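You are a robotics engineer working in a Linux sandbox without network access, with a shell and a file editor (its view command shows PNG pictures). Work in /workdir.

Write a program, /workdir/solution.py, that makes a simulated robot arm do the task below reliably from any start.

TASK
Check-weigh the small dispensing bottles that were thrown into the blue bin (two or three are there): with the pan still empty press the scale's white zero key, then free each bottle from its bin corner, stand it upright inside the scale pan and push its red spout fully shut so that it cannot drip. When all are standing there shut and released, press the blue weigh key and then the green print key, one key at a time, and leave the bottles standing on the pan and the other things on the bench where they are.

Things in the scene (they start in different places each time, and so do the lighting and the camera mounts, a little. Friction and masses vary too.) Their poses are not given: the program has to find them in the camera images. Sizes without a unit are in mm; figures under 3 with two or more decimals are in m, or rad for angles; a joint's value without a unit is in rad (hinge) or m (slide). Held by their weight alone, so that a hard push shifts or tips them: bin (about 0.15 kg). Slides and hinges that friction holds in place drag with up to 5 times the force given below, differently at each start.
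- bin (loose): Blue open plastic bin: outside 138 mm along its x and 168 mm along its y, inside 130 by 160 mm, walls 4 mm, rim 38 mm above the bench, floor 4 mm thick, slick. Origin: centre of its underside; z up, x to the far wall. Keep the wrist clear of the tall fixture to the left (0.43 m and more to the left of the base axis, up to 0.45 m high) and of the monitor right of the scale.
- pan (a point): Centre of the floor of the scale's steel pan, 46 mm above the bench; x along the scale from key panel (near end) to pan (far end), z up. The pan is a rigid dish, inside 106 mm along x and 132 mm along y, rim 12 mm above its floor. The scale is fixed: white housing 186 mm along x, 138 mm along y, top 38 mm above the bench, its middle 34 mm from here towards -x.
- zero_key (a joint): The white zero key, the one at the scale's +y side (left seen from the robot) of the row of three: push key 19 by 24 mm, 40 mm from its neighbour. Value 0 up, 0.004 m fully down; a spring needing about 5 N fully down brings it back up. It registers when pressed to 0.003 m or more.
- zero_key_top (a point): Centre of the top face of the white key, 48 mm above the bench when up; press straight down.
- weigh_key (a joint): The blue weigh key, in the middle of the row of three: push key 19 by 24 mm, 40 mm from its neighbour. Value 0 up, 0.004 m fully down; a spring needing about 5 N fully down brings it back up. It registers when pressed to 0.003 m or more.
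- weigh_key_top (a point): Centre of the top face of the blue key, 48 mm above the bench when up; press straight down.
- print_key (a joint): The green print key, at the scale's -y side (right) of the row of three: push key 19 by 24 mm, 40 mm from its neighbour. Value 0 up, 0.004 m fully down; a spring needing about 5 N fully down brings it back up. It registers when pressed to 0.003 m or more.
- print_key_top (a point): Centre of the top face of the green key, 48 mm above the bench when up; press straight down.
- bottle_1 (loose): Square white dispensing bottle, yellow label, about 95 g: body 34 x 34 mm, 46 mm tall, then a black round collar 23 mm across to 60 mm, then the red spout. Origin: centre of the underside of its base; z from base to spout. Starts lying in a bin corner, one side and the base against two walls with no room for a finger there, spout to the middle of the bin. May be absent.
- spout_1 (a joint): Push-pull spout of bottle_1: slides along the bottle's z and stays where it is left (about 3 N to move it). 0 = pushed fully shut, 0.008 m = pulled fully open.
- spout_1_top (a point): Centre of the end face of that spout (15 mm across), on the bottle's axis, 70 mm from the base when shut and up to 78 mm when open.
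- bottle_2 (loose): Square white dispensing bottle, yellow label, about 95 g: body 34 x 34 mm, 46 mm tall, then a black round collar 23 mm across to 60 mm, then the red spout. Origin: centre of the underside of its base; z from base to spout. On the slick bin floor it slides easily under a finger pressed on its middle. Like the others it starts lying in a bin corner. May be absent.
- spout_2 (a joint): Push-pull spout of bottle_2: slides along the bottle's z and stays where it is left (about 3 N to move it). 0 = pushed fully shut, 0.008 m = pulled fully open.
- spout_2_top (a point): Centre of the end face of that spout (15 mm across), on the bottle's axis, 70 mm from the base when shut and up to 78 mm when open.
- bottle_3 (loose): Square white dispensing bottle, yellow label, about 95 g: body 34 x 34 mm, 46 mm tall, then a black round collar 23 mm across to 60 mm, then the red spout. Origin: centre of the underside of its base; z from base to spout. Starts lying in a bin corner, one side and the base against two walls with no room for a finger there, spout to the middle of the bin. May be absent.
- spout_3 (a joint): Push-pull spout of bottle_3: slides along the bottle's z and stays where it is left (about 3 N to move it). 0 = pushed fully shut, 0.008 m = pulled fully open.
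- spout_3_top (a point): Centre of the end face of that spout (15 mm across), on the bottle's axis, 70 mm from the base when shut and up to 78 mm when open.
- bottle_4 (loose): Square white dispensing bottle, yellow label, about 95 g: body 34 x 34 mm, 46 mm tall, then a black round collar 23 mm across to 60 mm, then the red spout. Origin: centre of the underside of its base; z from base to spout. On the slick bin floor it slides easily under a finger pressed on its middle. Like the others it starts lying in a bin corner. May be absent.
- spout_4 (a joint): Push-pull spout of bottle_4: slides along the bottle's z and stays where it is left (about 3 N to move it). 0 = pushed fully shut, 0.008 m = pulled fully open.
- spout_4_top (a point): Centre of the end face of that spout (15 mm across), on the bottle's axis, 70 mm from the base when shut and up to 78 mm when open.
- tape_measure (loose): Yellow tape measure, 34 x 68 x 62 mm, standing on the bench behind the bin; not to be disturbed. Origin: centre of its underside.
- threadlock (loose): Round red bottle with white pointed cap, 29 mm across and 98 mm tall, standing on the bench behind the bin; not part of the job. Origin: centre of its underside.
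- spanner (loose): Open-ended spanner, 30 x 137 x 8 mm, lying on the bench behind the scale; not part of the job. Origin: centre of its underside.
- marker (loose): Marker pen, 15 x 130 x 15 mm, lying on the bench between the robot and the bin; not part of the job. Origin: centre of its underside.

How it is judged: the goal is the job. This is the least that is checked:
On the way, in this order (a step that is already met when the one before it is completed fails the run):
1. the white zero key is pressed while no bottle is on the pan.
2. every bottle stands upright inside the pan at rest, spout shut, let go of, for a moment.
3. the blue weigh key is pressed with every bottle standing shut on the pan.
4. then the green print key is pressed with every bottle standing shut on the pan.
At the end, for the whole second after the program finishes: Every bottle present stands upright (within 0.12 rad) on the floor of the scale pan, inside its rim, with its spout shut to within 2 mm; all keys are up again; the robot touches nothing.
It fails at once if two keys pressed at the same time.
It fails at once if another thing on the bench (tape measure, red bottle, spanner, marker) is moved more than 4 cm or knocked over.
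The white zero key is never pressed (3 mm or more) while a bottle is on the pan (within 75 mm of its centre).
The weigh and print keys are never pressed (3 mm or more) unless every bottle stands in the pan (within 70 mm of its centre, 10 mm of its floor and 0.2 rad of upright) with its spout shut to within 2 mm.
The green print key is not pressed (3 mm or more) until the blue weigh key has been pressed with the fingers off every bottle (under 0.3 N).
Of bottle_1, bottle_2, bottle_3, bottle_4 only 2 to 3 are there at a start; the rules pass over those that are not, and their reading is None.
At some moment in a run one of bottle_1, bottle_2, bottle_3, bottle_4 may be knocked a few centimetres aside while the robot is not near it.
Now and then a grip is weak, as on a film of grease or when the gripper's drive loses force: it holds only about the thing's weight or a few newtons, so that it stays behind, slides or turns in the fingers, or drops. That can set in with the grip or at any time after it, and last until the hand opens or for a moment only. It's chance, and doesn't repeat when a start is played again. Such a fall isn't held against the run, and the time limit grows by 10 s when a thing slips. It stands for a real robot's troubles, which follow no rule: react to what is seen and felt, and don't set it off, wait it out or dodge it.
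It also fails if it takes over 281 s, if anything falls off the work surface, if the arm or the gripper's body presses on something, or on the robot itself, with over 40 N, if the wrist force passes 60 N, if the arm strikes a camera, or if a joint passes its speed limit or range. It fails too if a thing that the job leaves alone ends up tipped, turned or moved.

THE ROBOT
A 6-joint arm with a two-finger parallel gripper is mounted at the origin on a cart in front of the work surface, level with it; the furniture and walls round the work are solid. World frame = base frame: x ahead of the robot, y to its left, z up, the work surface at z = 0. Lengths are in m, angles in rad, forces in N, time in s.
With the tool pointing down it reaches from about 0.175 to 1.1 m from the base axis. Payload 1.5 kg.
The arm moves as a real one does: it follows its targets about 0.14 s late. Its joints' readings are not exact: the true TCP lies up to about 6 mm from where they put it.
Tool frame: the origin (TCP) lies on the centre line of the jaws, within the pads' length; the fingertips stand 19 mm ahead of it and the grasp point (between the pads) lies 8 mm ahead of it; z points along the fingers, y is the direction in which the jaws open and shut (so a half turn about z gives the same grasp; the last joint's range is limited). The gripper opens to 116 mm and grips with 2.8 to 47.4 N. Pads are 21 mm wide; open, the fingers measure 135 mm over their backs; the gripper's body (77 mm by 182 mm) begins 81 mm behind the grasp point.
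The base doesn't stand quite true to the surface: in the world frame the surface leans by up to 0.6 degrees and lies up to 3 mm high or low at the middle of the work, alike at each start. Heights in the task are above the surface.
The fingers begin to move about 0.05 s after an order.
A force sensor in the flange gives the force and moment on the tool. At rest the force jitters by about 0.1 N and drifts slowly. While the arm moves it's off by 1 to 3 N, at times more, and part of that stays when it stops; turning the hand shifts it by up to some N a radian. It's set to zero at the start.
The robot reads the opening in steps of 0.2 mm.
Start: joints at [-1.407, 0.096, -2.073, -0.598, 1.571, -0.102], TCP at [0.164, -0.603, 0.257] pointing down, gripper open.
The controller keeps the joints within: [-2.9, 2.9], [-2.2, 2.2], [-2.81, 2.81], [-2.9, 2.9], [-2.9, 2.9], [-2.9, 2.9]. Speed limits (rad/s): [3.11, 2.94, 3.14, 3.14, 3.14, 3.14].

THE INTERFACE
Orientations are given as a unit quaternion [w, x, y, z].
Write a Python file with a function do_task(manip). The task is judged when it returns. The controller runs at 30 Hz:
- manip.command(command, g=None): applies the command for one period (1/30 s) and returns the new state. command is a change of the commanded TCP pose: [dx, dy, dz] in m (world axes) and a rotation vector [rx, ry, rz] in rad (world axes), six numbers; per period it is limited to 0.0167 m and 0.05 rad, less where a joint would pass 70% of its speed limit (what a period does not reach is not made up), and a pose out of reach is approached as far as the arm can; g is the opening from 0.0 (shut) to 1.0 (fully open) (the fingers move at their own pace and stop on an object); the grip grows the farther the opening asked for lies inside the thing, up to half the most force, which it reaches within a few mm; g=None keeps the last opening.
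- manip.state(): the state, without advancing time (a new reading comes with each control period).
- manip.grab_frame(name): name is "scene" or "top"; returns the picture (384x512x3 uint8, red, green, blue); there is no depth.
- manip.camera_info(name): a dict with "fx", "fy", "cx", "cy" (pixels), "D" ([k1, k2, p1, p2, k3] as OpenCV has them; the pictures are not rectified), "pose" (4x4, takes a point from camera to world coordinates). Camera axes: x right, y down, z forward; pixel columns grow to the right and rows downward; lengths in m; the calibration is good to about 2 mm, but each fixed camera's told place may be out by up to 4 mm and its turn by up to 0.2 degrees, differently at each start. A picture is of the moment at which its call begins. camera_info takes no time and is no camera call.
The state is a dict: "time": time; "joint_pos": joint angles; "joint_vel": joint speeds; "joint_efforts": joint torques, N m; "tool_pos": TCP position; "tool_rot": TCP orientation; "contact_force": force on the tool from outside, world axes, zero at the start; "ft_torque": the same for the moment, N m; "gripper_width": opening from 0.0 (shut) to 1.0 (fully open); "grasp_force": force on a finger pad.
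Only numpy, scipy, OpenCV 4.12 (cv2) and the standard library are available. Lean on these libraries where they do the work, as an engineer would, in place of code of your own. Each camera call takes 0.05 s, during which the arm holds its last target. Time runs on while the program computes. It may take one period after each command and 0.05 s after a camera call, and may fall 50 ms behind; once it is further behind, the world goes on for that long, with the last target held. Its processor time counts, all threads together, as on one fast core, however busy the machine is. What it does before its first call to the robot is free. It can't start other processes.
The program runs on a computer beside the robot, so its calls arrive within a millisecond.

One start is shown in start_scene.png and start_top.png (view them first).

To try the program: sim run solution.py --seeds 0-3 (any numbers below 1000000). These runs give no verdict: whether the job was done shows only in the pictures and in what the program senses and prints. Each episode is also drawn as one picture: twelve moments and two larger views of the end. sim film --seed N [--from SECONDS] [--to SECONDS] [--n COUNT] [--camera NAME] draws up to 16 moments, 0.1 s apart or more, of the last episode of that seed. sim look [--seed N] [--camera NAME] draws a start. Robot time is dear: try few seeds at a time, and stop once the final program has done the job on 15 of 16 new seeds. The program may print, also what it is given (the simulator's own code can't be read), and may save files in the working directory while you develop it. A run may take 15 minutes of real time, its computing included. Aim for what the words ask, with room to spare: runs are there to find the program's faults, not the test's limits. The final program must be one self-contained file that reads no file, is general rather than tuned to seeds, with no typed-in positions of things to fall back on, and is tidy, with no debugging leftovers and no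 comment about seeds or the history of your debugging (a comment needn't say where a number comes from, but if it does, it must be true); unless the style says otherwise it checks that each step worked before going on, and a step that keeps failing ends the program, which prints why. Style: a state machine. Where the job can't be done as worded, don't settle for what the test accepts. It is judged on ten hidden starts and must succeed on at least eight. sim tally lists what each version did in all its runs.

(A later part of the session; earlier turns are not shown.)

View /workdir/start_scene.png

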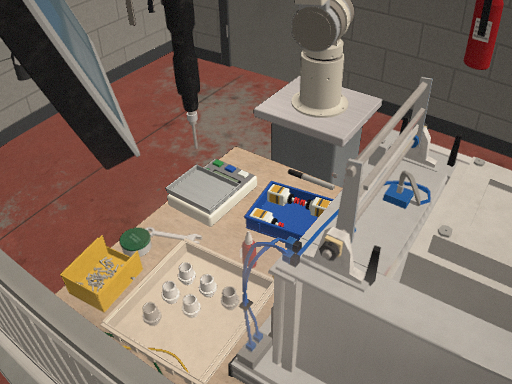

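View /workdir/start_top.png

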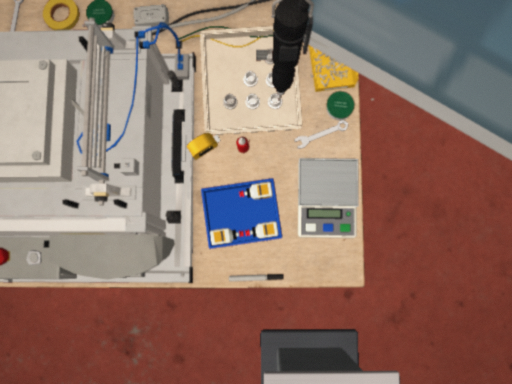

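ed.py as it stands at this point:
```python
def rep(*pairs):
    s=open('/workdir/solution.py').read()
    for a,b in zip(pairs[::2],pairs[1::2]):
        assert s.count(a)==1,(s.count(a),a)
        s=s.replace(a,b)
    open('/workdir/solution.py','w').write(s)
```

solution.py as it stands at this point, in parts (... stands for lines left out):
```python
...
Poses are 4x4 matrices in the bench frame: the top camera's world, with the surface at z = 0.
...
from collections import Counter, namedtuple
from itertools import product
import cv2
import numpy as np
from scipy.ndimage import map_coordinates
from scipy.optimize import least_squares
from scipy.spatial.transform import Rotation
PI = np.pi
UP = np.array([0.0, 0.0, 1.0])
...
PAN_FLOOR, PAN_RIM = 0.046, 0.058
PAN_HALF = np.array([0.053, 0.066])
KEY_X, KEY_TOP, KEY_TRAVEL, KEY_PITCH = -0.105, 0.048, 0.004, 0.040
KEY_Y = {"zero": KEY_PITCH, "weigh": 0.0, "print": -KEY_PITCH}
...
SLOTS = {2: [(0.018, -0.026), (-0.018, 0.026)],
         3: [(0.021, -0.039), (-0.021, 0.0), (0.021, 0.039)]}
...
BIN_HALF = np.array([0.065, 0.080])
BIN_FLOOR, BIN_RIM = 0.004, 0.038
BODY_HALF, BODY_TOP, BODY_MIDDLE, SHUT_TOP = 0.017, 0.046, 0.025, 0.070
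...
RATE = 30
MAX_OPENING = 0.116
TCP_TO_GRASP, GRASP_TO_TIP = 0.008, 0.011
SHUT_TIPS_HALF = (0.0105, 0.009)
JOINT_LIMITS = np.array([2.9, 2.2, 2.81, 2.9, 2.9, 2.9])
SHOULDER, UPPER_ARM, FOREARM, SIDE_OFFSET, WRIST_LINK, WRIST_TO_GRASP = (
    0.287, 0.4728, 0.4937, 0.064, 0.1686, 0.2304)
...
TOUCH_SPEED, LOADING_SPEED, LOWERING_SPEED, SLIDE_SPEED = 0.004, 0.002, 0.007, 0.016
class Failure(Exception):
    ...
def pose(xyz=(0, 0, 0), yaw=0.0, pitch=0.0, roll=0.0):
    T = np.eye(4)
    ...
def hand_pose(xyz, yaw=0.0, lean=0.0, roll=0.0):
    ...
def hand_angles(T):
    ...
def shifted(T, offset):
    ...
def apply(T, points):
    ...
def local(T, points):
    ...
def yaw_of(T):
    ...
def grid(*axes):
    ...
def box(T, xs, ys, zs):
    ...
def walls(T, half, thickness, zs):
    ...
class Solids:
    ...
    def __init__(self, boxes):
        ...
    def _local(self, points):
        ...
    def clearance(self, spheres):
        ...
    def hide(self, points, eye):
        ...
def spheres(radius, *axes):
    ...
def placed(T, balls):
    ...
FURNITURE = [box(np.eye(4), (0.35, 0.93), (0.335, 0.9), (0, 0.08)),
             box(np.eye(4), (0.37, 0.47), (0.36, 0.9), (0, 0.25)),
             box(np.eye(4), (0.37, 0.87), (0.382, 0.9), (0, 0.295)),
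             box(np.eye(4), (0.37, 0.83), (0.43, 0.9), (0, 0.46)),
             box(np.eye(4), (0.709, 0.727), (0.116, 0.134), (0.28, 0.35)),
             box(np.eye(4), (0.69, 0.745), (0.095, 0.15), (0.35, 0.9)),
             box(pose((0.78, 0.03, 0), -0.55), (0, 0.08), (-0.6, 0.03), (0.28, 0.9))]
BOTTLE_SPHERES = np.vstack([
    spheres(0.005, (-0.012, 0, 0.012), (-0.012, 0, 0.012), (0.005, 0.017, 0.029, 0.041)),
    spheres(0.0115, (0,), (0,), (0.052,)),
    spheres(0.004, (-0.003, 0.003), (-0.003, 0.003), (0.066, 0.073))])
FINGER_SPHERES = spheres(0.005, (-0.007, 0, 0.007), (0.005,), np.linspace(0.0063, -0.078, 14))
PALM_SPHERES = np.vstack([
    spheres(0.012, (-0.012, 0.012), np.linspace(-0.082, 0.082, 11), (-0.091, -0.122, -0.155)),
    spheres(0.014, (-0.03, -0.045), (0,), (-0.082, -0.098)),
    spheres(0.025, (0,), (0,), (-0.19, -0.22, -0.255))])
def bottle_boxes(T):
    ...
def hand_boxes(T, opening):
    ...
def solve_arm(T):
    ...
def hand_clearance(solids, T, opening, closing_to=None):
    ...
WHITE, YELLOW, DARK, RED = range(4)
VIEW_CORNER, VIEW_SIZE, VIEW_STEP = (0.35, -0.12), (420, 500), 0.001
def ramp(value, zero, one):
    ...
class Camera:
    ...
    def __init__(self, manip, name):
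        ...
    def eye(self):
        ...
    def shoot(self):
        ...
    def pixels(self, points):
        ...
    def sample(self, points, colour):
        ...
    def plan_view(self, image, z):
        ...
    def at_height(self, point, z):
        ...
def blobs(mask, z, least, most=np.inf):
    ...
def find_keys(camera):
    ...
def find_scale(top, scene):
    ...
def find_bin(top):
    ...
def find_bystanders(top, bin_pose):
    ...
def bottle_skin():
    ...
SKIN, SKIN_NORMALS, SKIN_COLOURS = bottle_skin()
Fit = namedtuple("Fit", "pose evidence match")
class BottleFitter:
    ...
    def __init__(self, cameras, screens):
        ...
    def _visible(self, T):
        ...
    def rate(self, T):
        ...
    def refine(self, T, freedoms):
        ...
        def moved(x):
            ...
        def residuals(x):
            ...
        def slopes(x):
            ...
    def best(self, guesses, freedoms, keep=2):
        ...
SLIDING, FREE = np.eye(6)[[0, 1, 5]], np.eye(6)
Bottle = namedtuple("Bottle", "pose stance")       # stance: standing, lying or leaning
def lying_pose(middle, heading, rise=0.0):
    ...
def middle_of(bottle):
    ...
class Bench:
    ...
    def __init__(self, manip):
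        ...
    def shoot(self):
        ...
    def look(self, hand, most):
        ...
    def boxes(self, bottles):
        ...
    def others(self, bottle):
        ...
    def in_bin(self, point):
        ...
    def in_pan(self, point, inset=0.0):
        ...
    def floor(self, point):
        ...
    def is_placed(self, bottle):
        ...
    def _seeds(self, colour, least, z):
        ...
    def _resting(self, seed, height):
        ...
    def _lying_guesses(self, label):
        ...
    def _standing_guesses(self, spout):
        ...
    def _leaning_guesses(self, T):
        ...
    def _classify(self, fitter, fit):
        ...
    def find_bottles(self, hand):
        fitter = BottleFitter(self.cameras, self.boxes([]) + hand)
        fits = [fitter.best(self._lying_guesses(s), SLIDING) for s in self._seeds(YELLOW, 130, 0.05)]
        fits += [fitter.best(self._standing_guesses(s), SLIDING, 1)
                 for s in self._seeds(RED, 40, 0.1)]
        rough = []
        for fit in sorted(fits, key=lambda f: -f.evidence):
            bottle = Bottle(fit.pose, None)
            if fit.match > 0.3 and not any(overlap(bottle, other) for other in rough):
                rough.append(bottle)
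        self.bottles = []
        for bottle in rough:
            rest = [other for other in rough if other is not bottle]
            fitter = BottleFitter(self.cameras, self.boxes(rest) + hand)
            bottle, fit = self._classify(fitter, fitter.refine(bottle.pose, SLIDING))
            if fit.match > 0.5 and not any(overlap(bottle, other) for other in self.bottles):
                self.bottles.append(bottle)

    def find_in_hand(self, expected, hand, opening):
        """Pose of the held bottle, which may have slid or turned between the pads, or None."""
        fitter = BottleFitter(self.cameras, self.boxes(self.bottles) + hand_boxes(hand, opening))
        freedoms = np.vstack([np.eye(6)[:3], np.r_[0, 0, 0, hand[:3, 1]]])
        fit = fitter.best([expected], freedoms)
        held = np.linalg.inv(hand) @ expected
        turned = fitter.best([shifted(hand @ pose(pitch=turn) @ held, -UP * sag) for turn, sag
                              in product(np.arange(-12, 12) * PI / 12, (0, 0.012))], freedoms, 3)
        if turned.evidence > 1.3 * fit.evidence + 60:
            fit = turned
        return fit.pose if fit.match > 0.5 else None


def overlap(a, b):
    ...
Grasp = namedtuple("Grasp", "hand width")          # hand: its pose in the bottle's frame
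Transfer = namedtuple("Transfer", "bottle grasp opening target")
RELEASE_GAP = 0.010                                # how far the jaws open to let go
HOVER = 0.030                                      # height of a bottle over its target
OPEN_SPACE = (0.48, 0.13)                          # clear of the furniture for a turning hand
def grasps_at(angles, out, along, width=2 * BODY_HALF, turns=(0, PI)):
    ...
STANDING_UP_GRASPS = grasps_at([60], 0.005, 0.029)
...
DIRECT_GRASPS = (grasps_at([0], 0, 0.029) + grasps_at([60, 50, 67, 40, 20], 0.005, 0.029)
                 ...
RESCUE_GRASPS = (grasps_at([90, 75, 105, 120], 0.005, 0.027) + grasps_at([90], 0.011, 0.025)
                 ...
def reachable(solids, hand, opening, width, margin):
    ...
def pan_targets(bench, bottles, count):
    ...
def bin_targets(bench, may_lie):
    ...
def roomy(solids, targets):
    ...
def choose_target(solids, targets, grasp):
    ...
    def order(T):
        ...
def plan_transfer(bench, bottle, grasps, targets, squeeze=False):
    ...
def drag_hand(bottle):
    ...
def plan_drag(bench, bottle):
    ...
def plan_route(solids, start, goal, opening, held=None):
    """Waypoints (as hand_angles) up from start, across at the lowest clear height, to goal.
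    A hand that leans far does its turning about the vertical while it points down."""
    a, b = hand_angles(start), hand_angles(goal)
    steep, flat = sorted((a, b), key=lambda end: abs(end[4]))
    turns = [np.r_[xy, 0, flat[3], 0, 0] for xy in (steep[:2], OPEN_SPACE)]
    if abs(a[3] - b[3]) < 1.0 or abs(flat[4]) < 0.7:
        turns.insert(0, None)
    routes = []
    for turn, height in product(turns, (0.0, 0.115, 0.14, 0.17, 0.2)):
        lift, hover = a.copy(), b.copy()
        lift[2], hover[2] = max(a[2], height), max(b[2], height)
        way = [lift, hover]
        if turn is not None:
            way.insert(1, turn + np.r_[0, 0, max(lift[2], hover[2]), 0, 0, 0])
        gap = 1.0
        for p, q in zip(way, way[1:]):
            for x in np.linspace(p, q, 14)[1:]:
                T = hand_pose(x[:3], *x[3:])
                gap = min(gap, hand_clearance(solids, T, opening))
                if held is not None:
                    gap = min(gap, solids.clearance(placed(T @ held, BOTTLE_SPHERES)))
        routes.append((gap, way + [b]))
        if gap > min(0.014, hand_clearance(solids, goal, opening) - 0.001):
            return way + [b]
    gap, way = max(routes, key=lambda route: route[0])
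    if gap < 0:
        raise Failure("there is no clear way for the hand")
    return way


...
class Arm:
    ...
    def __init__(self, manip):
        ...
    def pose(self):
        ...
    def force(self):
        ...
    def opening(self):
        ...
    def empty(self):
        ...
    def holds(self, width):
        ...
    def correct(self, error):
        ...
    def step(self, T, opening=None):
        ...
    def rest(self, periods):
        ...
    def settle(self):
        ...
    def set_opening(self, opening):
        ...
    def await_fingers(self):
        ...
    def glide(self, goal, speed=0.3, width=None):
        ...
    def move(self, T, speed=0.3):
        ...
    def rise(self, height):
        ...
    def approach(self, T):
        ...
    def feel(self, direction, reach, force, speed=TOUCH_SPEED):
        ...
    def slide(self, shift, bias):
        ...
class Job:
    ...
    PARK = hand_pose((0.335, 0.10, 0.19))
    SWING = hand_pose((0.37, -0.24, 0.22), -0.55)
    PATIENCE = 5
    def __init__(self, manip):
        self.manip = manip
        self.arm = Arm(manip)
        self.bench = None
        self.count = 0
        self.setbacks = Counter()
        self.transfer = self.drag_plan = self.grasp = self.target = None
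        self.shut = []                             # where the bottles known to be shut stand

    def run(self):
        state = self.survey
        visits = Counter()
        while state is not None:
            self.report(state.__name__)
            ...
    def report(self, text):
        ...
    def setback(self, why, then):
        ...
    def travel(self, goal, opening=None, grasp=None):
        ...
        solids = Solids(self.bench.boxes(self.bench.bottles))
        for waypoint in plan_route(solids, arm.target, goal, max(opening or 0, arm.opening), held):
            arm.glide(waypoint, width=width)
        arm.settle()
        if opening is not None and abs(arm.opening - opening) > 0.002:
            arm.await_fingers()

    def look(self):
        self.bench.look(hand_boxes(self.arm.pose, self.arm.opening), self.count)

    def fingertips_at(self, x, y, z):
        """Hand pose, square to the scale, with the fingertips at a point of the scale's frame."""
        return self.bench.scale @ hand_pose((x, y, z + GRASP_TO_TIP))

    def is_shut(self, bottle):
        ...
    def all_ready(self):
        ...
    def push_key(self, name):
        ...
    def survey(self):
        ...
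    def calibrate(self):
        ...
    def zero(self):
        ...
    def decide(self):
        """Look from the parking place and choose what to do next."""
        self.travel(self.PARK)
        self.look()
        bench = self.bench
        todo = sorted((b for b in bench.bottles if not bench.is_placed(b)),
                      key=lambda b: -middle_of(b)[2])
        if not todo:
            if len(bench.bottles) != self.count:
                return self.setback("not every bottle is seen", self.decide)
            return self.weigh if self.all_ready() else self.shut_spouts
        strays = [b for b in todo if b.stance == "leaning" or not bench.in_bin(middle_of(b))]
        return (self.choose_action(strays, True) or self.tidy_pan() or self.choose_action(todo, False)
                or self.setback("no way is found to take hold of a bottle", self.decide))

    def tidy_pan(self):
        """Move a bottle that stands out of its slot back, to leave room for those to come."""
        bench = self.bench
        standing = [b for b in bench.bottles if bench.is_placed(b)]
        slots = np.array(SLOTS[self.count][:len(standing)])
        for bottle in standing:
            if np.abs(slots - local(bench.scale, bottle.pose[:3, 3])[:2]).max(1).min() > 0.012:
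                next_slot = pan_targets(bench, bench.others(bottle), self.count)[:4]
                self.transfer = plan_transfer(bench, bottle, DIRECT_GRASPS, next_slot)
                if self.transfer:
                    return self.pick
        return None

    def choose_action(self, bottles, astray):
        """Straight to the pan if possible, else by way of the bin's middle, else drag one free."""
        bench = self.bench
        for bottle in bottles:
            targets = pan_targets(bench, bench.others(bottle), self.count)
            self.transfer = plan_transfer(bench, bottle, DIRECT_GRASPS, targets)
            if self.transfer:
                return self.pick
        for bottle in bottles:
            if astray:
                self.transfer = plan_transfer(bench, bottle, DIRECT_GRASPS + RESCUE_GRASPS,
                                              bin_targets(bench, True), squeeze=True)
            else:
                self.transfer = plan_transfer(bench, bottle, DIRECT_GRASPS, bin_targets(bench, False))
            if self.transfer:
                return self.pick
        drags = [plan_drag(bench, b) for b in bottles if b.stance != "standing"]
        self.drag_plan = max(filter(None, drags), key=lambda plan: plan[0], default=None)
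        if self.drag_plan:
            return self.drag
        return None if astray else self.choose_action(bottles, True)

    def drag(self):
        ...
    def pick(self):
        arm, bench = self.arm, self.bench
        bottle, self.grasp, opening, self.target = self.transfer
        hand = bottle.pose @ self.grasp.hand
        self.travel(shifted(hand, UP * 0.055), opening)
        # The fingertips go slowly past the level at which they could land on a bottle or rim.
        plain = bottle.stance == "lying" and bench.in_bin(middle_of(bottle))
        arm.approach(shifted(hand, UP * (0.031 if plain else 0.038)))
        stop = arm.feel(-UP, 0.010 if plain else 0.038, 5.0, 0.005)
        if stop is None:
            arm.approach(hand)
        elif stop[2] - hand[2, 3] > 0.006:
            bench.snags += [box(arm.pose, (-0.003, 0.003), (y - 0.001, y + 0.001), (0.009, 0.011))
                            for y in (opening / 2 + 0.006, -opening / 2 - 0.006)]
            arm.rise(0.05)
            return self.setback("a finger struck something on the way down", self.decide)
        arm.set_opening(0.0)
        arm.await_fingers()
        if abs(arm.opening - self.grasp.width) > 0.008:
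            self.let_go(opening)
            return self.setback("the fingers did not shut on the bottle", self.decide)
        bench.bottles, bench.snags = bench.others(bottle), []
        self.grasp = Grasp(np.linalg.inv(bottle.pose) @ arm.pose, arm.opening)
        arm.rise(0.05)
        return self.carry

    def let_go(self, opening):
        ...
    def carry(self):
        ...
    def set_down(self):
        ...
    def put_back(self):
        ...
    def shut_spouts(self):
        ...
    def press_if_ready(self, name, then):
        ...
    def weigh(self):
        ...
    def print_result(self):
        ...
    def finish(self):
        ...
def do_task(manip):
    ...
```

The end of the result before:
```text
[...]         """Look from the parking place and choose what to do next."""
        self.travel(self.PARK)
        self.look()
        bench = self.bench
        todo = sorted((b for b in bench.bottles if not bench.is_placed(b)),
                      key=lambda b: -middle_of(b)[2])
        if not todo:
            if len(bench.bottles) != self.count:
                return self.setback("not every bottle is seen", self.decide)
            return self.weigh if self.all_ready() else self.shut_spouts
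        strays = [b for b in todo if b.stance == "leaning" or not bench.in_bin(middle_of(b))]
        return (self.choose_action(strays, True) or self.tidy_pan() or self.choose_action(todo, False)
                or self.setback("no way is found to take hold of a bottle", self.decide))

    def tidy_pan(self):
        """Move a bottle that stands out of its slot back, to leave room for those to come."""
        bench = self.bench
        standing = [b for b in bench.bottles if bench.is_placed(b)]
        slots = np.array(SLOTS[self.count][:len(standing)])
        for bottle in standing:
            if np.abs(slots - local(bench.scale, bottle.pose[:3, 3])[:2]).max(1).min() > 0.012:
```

```bash
cd /workdir; python3 - <<'E'
from ed import rep
rep("""        arm.rise(0.05)
        return self.carry
""","""        self.shut = []
        arm.rise(0.05)
        if plain and arm.holds(self.grasp.width) and not bench.pan_unchanged(self.hand_boxes()):
            self.target = bottle.pose
            return self.setback("a bottle in the pan has moved meanwhile", self.set_down)
        return self.carry
""",
"""    def look(self):
        self.bench.look(hand_boxes(self.arm.pose, self.arm.opening), self.count)
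""","""    def hand_boxes(self):
        return hand_boxes(self.arm.pose, self.arm.opening)

    def look(self):
        self.bench.look(self.hand_boxes(), self.count)
""",
"""    def find_in_hand(self""","""    def pan_unchanged(self, hand):
        \"\"\"Whether the bottles in the pan still stand where they were last seen.\"\"\"
        self.shoot()
        for bottle in filter(self.is_placed, self.bottles):
            fitter = BottleFitter(self.cameras, self.boxes(self.others(bottle)) + hand)
            fit = fitter.refine(bottle.pose, SLIDING)
            if fit.match < 0.55 or np.linalg.norm((fit.pose - bottle.pose)[:3, 3]) > 0.005:
                return False
        return True

    def find_in_hand(self""",
"""    steep, flat = sorted((a, b), key=lambda end: abs(end[4]))
    turns = [np.r_[xy, 0, flat[3], 0, 0] for xy in (steep[:2], OPEN_SPACE)]
    if abs(a[3] - b[3]) < 1.0 or abs(flat[4]) < 0.7:""","""    upright, leaning = sorted((a, b), key=lambda end: abs(end[4]))
    turns = [np.r_[xy, 0, leaning[3], 0, 0] for xy in (upright[:2], OPEN_SPACE)]
    if abs(a[3] - b[3]) < 1.0 or abs(leaning[4]) < 0.7:""",
"""self._lying_guesses(s), SLIDING) for s in""","""self._lying_guesses(s), SLIDING)
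                for s in""",
"""self.tidy_pan() or self.choose_action(todo, False)
""","""self.tidy_pan()
                or self.choose_action(todo, False)
""",
"""                self.transfer = plan_transfer(bench, bottle, DIRECT_GRASPS, bin_targets(bench, False))
""","""                self.transfer = plan_transfer(bench, bottle, DIRECT_GRASPS,
                                              bin_targets(bench, False))
""")
E
awk 'length>100{print FILENAME": "FNR}' solution.py; grep -n DBG solution.py; sed -n '/def choose_action/,$p' solution.py
cp solution.py probe5.py; cat >> probe5.py <<'E'

_pu=Bench.pan_unchanged;_n=[0]
def pu(s,h):
    for i,b in enumerate(s.bottles):
        if s.is_placed(b) and not _n[0]: s.bottles[i]=Bottle(shifted(b.pose,[-.015,.02,0]),b.stance);_n[0]=1;print('FAKE knock')
    return _pu(s,h)
Bench.pan_unchanged=pu
E
sim run probe5.py --seeds 4
```

```text
    def choose_action(self, bottles, astray):
        """Straight to the pan if possible, else by way of the bin's middle, else drag one free."""
        bench = self.bench
        for bottle in bottles:
            targets = pan_targets(bench, bench.others(bottle), self.count)
            self.transfer = plan_transfer(bench, bottle, DIRECT_GRASPS, targets)
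            if self.transfer:
                return self.pick
        for bottle in bottles:
            if astray:
                self.transfer = plan_transfer(bench, bottle, DIRECT_GRASPS + RESCUE_GRASPS,
                                              bin_targets(bench, True), squeeze=True)
            else:
                self.transfer = plan_transfer(bench, bottle, DIRECT_GRASPS,
                                              bin_targets(bench, False))
            if self.transfer:
                return self.pick
        drags = [plan_drag(bench, b) for b in bottles if b.stance != "standing"]
        self.drag_plan = max(filter(None, drags), key=lambda plan: plan[0], default=None)
        if self.drag_plan:
            return self.drag
        return None if astray else self.choose_action(bottles, True)

    def drag(self):
        """Press the fingertips on a bottle and slide it clear of the walls."""
        arm = self.arm
        _, bottle, shift = self.drag_plan
        hand = drag_hand(bottle)
        doubt = 0.005 if bottle.stance == "lying" else 0.02
        self.travel(shifted(hand, UP * (doubt + 0.02)), 0.0)
        arm.approach(shifted(hand, UP * doubt))
        bias = arm.rest(3)
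        if arm.feel(-UP, doubt + 0.007, 2.5) is None:
            arm.rise(0.04)
            return self.setback("the bottle was not felt under the fingertips", self.decide)
        arm.slide(shift, bias)
        arm.rise(0.03)
        self.bench.snags = []
        return self.decide

    def pick(self):
        arm, bench = self.arm, self.bench
        bottle, self.grasp, opening, self.target = self.transfer
        hand = bottle.pose @ self.grasp.hand
        self.travel(shifted(hand, UP * 0.055), opening)
        # The fingertips go slowly past the level at which they could land on a bottle or rim.
        plain = bottle.stance == "lying" and bench.in_bin(middle_of(bottle))
        arm.approach(shifted(hand, UP * (0.031 if plain else 0.038)))
        stop = arm.feel(-UP, 0.010 if plain else 0.038, 5.0, 0.005)
        if stop is None:
            arm.approach(hand)
        elif stop[2] - hand[2, 3] > 0.006:
            bench.snags += [box(arm.pose, (-0.003, 0.003), (y - 0.001, y + 0.001), (0.009, 0.011))
                            for y in (opening / 2 + 0.006, -opening / 2 - 0.006)]
            arm.rise(0.05)
            return self.setback("a finger struck something on the way down", self.decide)
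        arm.set_opening(0.0)
        arm.await_fingers()
        if abs(arm.opening - self.grasp.width) > 0.008:
            self.let_go(opening)
            return self.setback("the fingers did not shut on the bottle", self.decide)
        bench.bottles, bench.snags = bench.others(bottle), []
        self.grasp = Grasp(np.linalg.inv(bottle.pose) @ arm.pose, arm.opening)
        self.shut = []
        arm.rise(0.05)
        if plain and arm.holds(self.grasp.width) and not bench.pan_unchanged(self.hand_boxes()):
            self.target = bottle.pose
            return self.setback("a bottle in the pan has moved meanwhile", self.set_down)
        return self.carry

    def let_go(self, opening):
        self.arm.set_opening(opening)
        self.arm.await_fingers()
        self.arm.rise(0.06)

    def carry(self):
        """Bring the bottle over its target, and see whether it still sits as it was gripped."""
        arm, bench = self.arm, self.bench
        self.travel(shifted(self.target @ self.grasp.hand, UP * HOVER), grasp=self.grasp)
        if not arm.holds(self.grasp.width):
            return self.setback("the bottle slipped", self.put_back)
        bench.shoot()
        expected = arm.pose @ np.linalg.inv(self.grasp.hand)
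        seen = bench.find_in_hand(expected, arm.pose, arm.opening)
        if seen is None:
            return self.setback("the bottle is not seen in the hand", self.put_back)
        tilt = np.arccos(np.clip(seen[:3, 2] @ expected[:3, 2], -1, 1))
        aside = (apply(seen, UP * BODY_TOP) - apply(expected, UP * BODY_TOP)) * [1, 1, 0]
        if tilt > 0.3 or np.linalg.norm(aside) > 0.011:
            return self.setback("the bottle has shifted in the hand", self.put_back)
        self.target = shifted(self.target, -np.clip(aside, -0.005, 0.005))
        return self.set_down

    def set_down(self):
        """Lower the bottle until it is felt to land; it may hang lower than it was gripped."""
        arm = self.arm
        hand = self.target @ self.grasp.hand
        arm.move(shifted(hand, UP * HOVER), 0.05)
        touched = arm.feel(-UP, HOVER + 0.005, 3.5, LOWERING_SPEED) is not None
        if touched and arm.pose[2, 3] - hand[2, 3] > 0.010:
            return self.setback("the bottle landed too soon", self.put_back)
        self.let_go(self.grasp.width + RELEASE_GAP)
        return self.decide

    def put_back(self):
        """Lift clear; lower a badly held bottle into the emptiest part of the bin and let go."""
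        arm, bench = self.arm, self.bench
        arm.move(shifted(arm.target, UP * max(0.19 - arm.target[2, 3], 0)), 0.15)
        if arm.empty:
            return self.decide
        solids = Solids(bench.boxes(bench.bottles))
        places = apply(bench.bin, grid((0, -0.015, 0.015), (0, -0.02, 0.02), (0.05,)))
        place = max(places, key=lambda p: solids.clearance(np.r_[p, 0][None]))
        yaw = yaw_of(bench.bin) + np.copysign(PI / 2, yaw_of(arm.target))
        self.travel(hand_pose(np.r_[place[:2], 0.19], yaw))
        if arm.empty:
            return self.decide
        arm.approach(hand_pose(np.r_[place[:2], 0.11], yaw))
        arm.feel(-UP, 0.075, 3.5, LOWERING_SPEED)
        self.let_go(arm.opening + 2 * RELEASE_GAP)
        return self.decide

    def shut_spouts(self):
        """Push each spout down with the shut fingertips; the height it stops at is the check."""
        arm = self.arm
        for bottle in self.bench.bottles:
            if self.is_shut(bottle):
                continue
            x, y, _ = local(self.bench.scale, bottle.pose[:3, 3])
            self.travel(self.fingertips_at(x, y, PAN_FLOOR + SHUT_TOP + 0.03), 0.0)
            arm.approach(self.fingertips_at(x, y, PAN_FLOOR + SHUT_TOP + 0.011))
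            stop = arm.feel(-UP, 0.018, 20.0)
            arm.rise(0.025)
            gap = np.inf if stop is None else stop[2] - GRASP_TO_TIP - PAN_FLOOR - SHUT_TOP
            if not -0.003 < gap < 0.0015:
                return self.setback("a spout did not stop at its shut height", self.decide)
            self.shut.append(bottle.pose[:3, 3])
        return self.weigh

    def press_if_ready(self, name, then):
        self.travel(self.fingertips_at(KEY_X, KEY_Y[name], KEY_TOP + 0.03), 0.0)
        self.look()
        if not self.all_ready():
            return self.setback("the bottles are not all standing as they were left", self.decide)
        if not self.push_key(name):
            return self.setback(f"the {name} key did not go down", self.decide)
        return then

    def weigh(self):
        return self.press_if_ready("weigh", self.print_result)

    def print_result(self):
        return self.press_if_ready("print", self.finish)

    def finish(self):
        self.travel(self.PARK)
        self.look()
        if not self.all_ready():
            return self.setback("the bottles are not all standing as they were left", self.decide)
        self.report("done")
        return None


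def do_task(manip):
    try:
        Job(manip).run()
    except Failure as failure:
        print("Stopped:", failure)
seed 4: ran (147.47 s, 1.93 s of it while the program computed)
  peaks (forces smoothed over 0.04 s; joint_speed as a share of its limit): {'wrist_N': 21.69, 'joint_speed': 0.52}
  printed:
       0.0 s  survey
       0.6 s  2 bottles
       2.5 s  calibrate
      20.5 s  zero
      25.8 s  decide
      28.3 s  drag
      37.1 s  decide
      39.4 s  pick
      47.2 s  carry
      53.5 s  set_down
      60.0 s  decide
      64.0 s  drag
      73.0 s  decide
      75.5 s  pick
    FAKE knock
      83.2 s  setback: a bottle in the pan has moved meanwhile
      83.2 s  set_down
      90.2 s  decide
      92.8 s  pick
     100.5 s  carry
     105.9 s  set_down
     112.4 s  decide
     116.1 s  shut_spouts
     132.1 s  weigh
     138.9 s  print_result
     144.2 s  finish
     146.2 s  done
seed 4 drawn, picture: /workdir/pics/film_35_4.png
1 run
```

```bash
cd /workdir; sim run solution.py --seeds 100-107 > f1.txt; grep -E "^seed|peaks|setback|Stopped|done|bottles$|Error|Trace" f1.txt; sim tally | tail -2
```

```text
seed 100: ran (117.22 s, 1.22 s of it while the program computed)
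  peaks (forces smoothed over 0.04 s; joint_speed as a share of its limit): {'wrist_N': 22.34, 'joint_speed': 0.52}
       0.6 s  2 bottles
     115.9 s  done
seed 101: ran (171.7 s, 3.7 s of it while the program computed)
  peaks (forces smoothed over 0.04 s; joint_speed as a share of its limit): {'wrist_N': 22.31, 'joint_speed': 0.5}
       0.6 s  3 bottles
     170.4 s  done
seed 102: ran (168.87 s, 3.64 s of it while the program computed)
  peaks (forces smoothed over 0.04 s; joint_speed as a share of its limit): {'wrist_N': 22.27, 'joint_speed': 0.53}
       0.6 s  3 bottles
     167.6 s  done
seed 103: ran (171.26 s, 3.73 s of it while the program computed)
  peaks (forces smoothed over 0.04 s; joint_speed as a share of its limit): {'wrist_N': 22.02, 'joint_speed': 0.52}
       0.6 s  3 bottles
     170.0 s  done
seed 104: ran (166.88 s, 3.62 s of it while the program computed)
  peaks (forces smoothed over 0.04 s; joint_speed as a share of its limit): {'wrist_N': 21.85, 'joint_speed': 0.52}
       0.6 s  3 bottles
     165.6 s  done
seed 105: ran (134.37 s, 2.7 s of it while the program computed)
  peaks (forces smoothed over 0.04 s; joint_speed as a share of its limit): {'wrist_N': 21.75, 'joint_speed': 0.44}
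       0.6 s  2 bottles
     133.1 s  done
seed 106: ran (147.02 s, 2.86 s of it while the program computed)
  peaks (forces smoothed over 0.04 s; joint_speed as a share of its limit): {'wrist_N': 21.99, 'joint_speed': 0.44}
       0.6 s  2 bottles
      48.1 s  setback: the bottle slipped
     145.7 s  done
seed 107: ran (199.25 s, 4.05 s of it while the program computed)
  peaks (forces smoothed over 0.04 s; joint_speed as a share of its limit): {'wrist_N': 21.93, 'joint_speed': 0.51}
       0.7 s  3 bottles
     197.9 s  done
seed 100 drawn, picture: /workdir/pics/film_43_100.png
seed 101 drawn, picture: /workdir/pics/film_43_101.png
seed 102 drawn, picture: /workdir/pics/film_43_102.png
seed 103 drawn, picture: /workdir/pics/film_43_103.png
seed 104 drawn, picture: /workdir/pics/film_43_104.png
seed 105 drawn, picture: /workdir/pics/film_43_105.png
seed 106 drawn, picture: /workdir/pics/film_43_106.png
seed 107 drawn, picture: /workdir/pics/film_43_107.png
version 13, probe5.py: 1 runs, on seeds 4; peak wrist force 22 N, highest fall 0 mm, largest shift of a thing to be left alone 0 mm
version 14, solution.py as it stands: 8 runs, on seeds 100-107; peak wrist force 22 N, highest fall 0 mm, largest shift of a thing to be left alone 4 mm
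```

```bash
cd /workdir; sim run solution.py --seeds 108-115 > f2.txt; grep -E "^seed.*(ran|stop)|peaks|setback|Stopped|done|bottles$|Error|Trace" f2.txt; sim tally | tail -1; cat f1.txt f2.txt | awk '/^seed.*ran/{s=$2} /s  pick/{p[s]++} /s  drag/{d[s]++} /bottles$/{n[s]=$3} END{for(k in p)print k,n[k],"drags",d[k],"picks",p[k]}' | sort
python3 - <<'E'
import cv2,glob,numpy as np
t=[]
for s in range(100,116):
    im=cv2.imread(glob.glob(f'pics/film_*_{s}.png')[0])
    a=im[675+155:675+335,205:425];b=cv2.resize(im[675+165:675+255,800:910],None,fx=2,fy=2,interpolation=cv2.INTER_CUBIC)
    x=np.hstack([a,b]).copy();cv2.putText(x,str(s),(3,14),0,.5,(0,0,255),2);t.append(x)
cv2.imwrite('v.png',cv2.resize(np.vstack([np.hstack(t[i:i+4]) for i in range(0,16,4)]),None,fx=1.13,fy=1.13,interpolation=cv2.INTER_CUBIC))
E
```

View /workdir/v.png

```text
seed 108: ran (191.29 s, 3.96 s of it while the program computed)
  peaks (forces smoothed over 0.04 s; joint_speed as a share of its limit): {'wrist_N': 22.7, 'joint_speed': 0.5}
       0.7 s  3 bottles
     190.0 s  done
seed 109: ran (127.47 s, 1.53 s of it while the program computed)
  peaks (forces smoothed over 0.04 s; joint_speed as a share of its limit): {'wrist_N': 22.17, 'joint_speed': 0.51}
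       0.5 s  2 bottles
     126.2 s  done
seed 110: ran (127.42 s, 1.62 s of it while the program computed)
  peaks (forces smoothed over 0.04 s; joint_speed as a share of its limit): {'wrist_N': 22.22, 'joint_speed': 0.52}
       0.6 s  2 bottles
     126.1 s  done
seed 111: ran (177.41 s, 3.77 s of it while the program computed)
  peaks (forces smoothed over 0.04 s; joint_speed as a share of its limit): {'wrist_N': 22.52, 'joint_speed': 0.51}
       0.6 s  3 bottles
     176.1 s  done
seed 112: ran (138.5 s, 2.03 s of it while the program computed)
  peaks (forces smoothed over 0.04 s; joint_speed as a share of its limit): {'wrist_N': 22.08, 'joint_speed': 0.52}
       0.6 s  2 bottles
      45.7 s  setback: the bottle slipped
     137.2 s  done
seed 113: ran (127.96 s, 1.99 s of it while the program computed)
  peaks (forces smoothed over 0.04 s; joint_speed as a share of its limit): {'wrist_N': 21.76, 'joint_speed': 0.52}
       0.6 s  2 bottles
     126.7 s  done
seed 114: ran (131.29 s, 1.29 s of it while the program computed)
  peaks (forces smoothed over 0.04 s; joint_speed as a share of its limit): {'wrist_N': 22.01, 'joint_speed': 0.49}
       0.5 s  2 bottles
     130.0 s  done
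seed 115: ran (172.37 s, 4.2 s of it while the program computed)
  peaks (forces smoothed over 0.04 s; joint_speed as a share of its limit): {'wrist_N': 22.1, 'joint_speed': 0.51}
       0.6 s  3 bottles
     171.1 s  done
version 14, solution.py as it stands: 16 runs, on seeds 100-115; peak wrist force 23 N, highest fall 0 mm, largest shift of a thing to be left alone 7 mm
100: 2 drags 1 picks 2
101: 3 drags 3 picks 3
102: 3 drags 3 picks 3
103: 3 drags 3 picks 3
104: 3 drags 3 picks 3
105: 2 drags 3 picks 2
106: 2 drags 3 picks 3
107: 3 drags 3 picks 4
108: 3 drags 3 picks 4
109: 2 drags 2 picks 2
110: 2 drags 2 picks 2
111: 3 drags 3 picks 3
112: 2 drags 2 picks 3
113: 2 drags 2 picks 2
114: 2 drags 2 picks 2
115: 3 drags 3 picks 3
```

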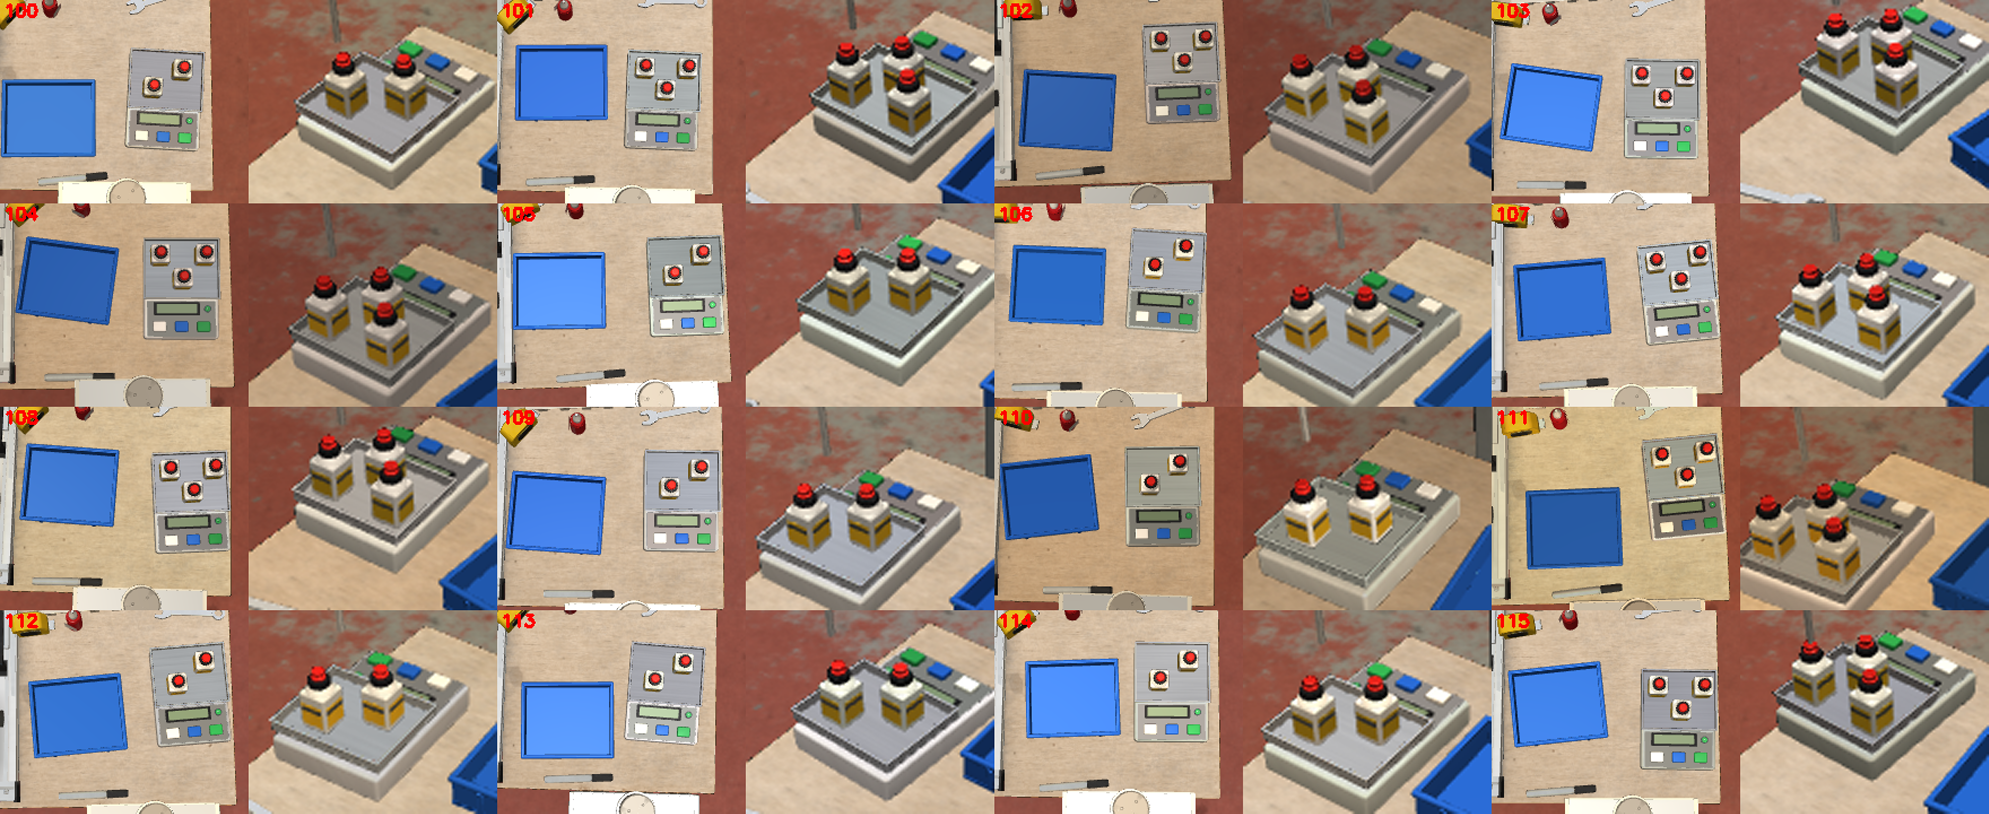

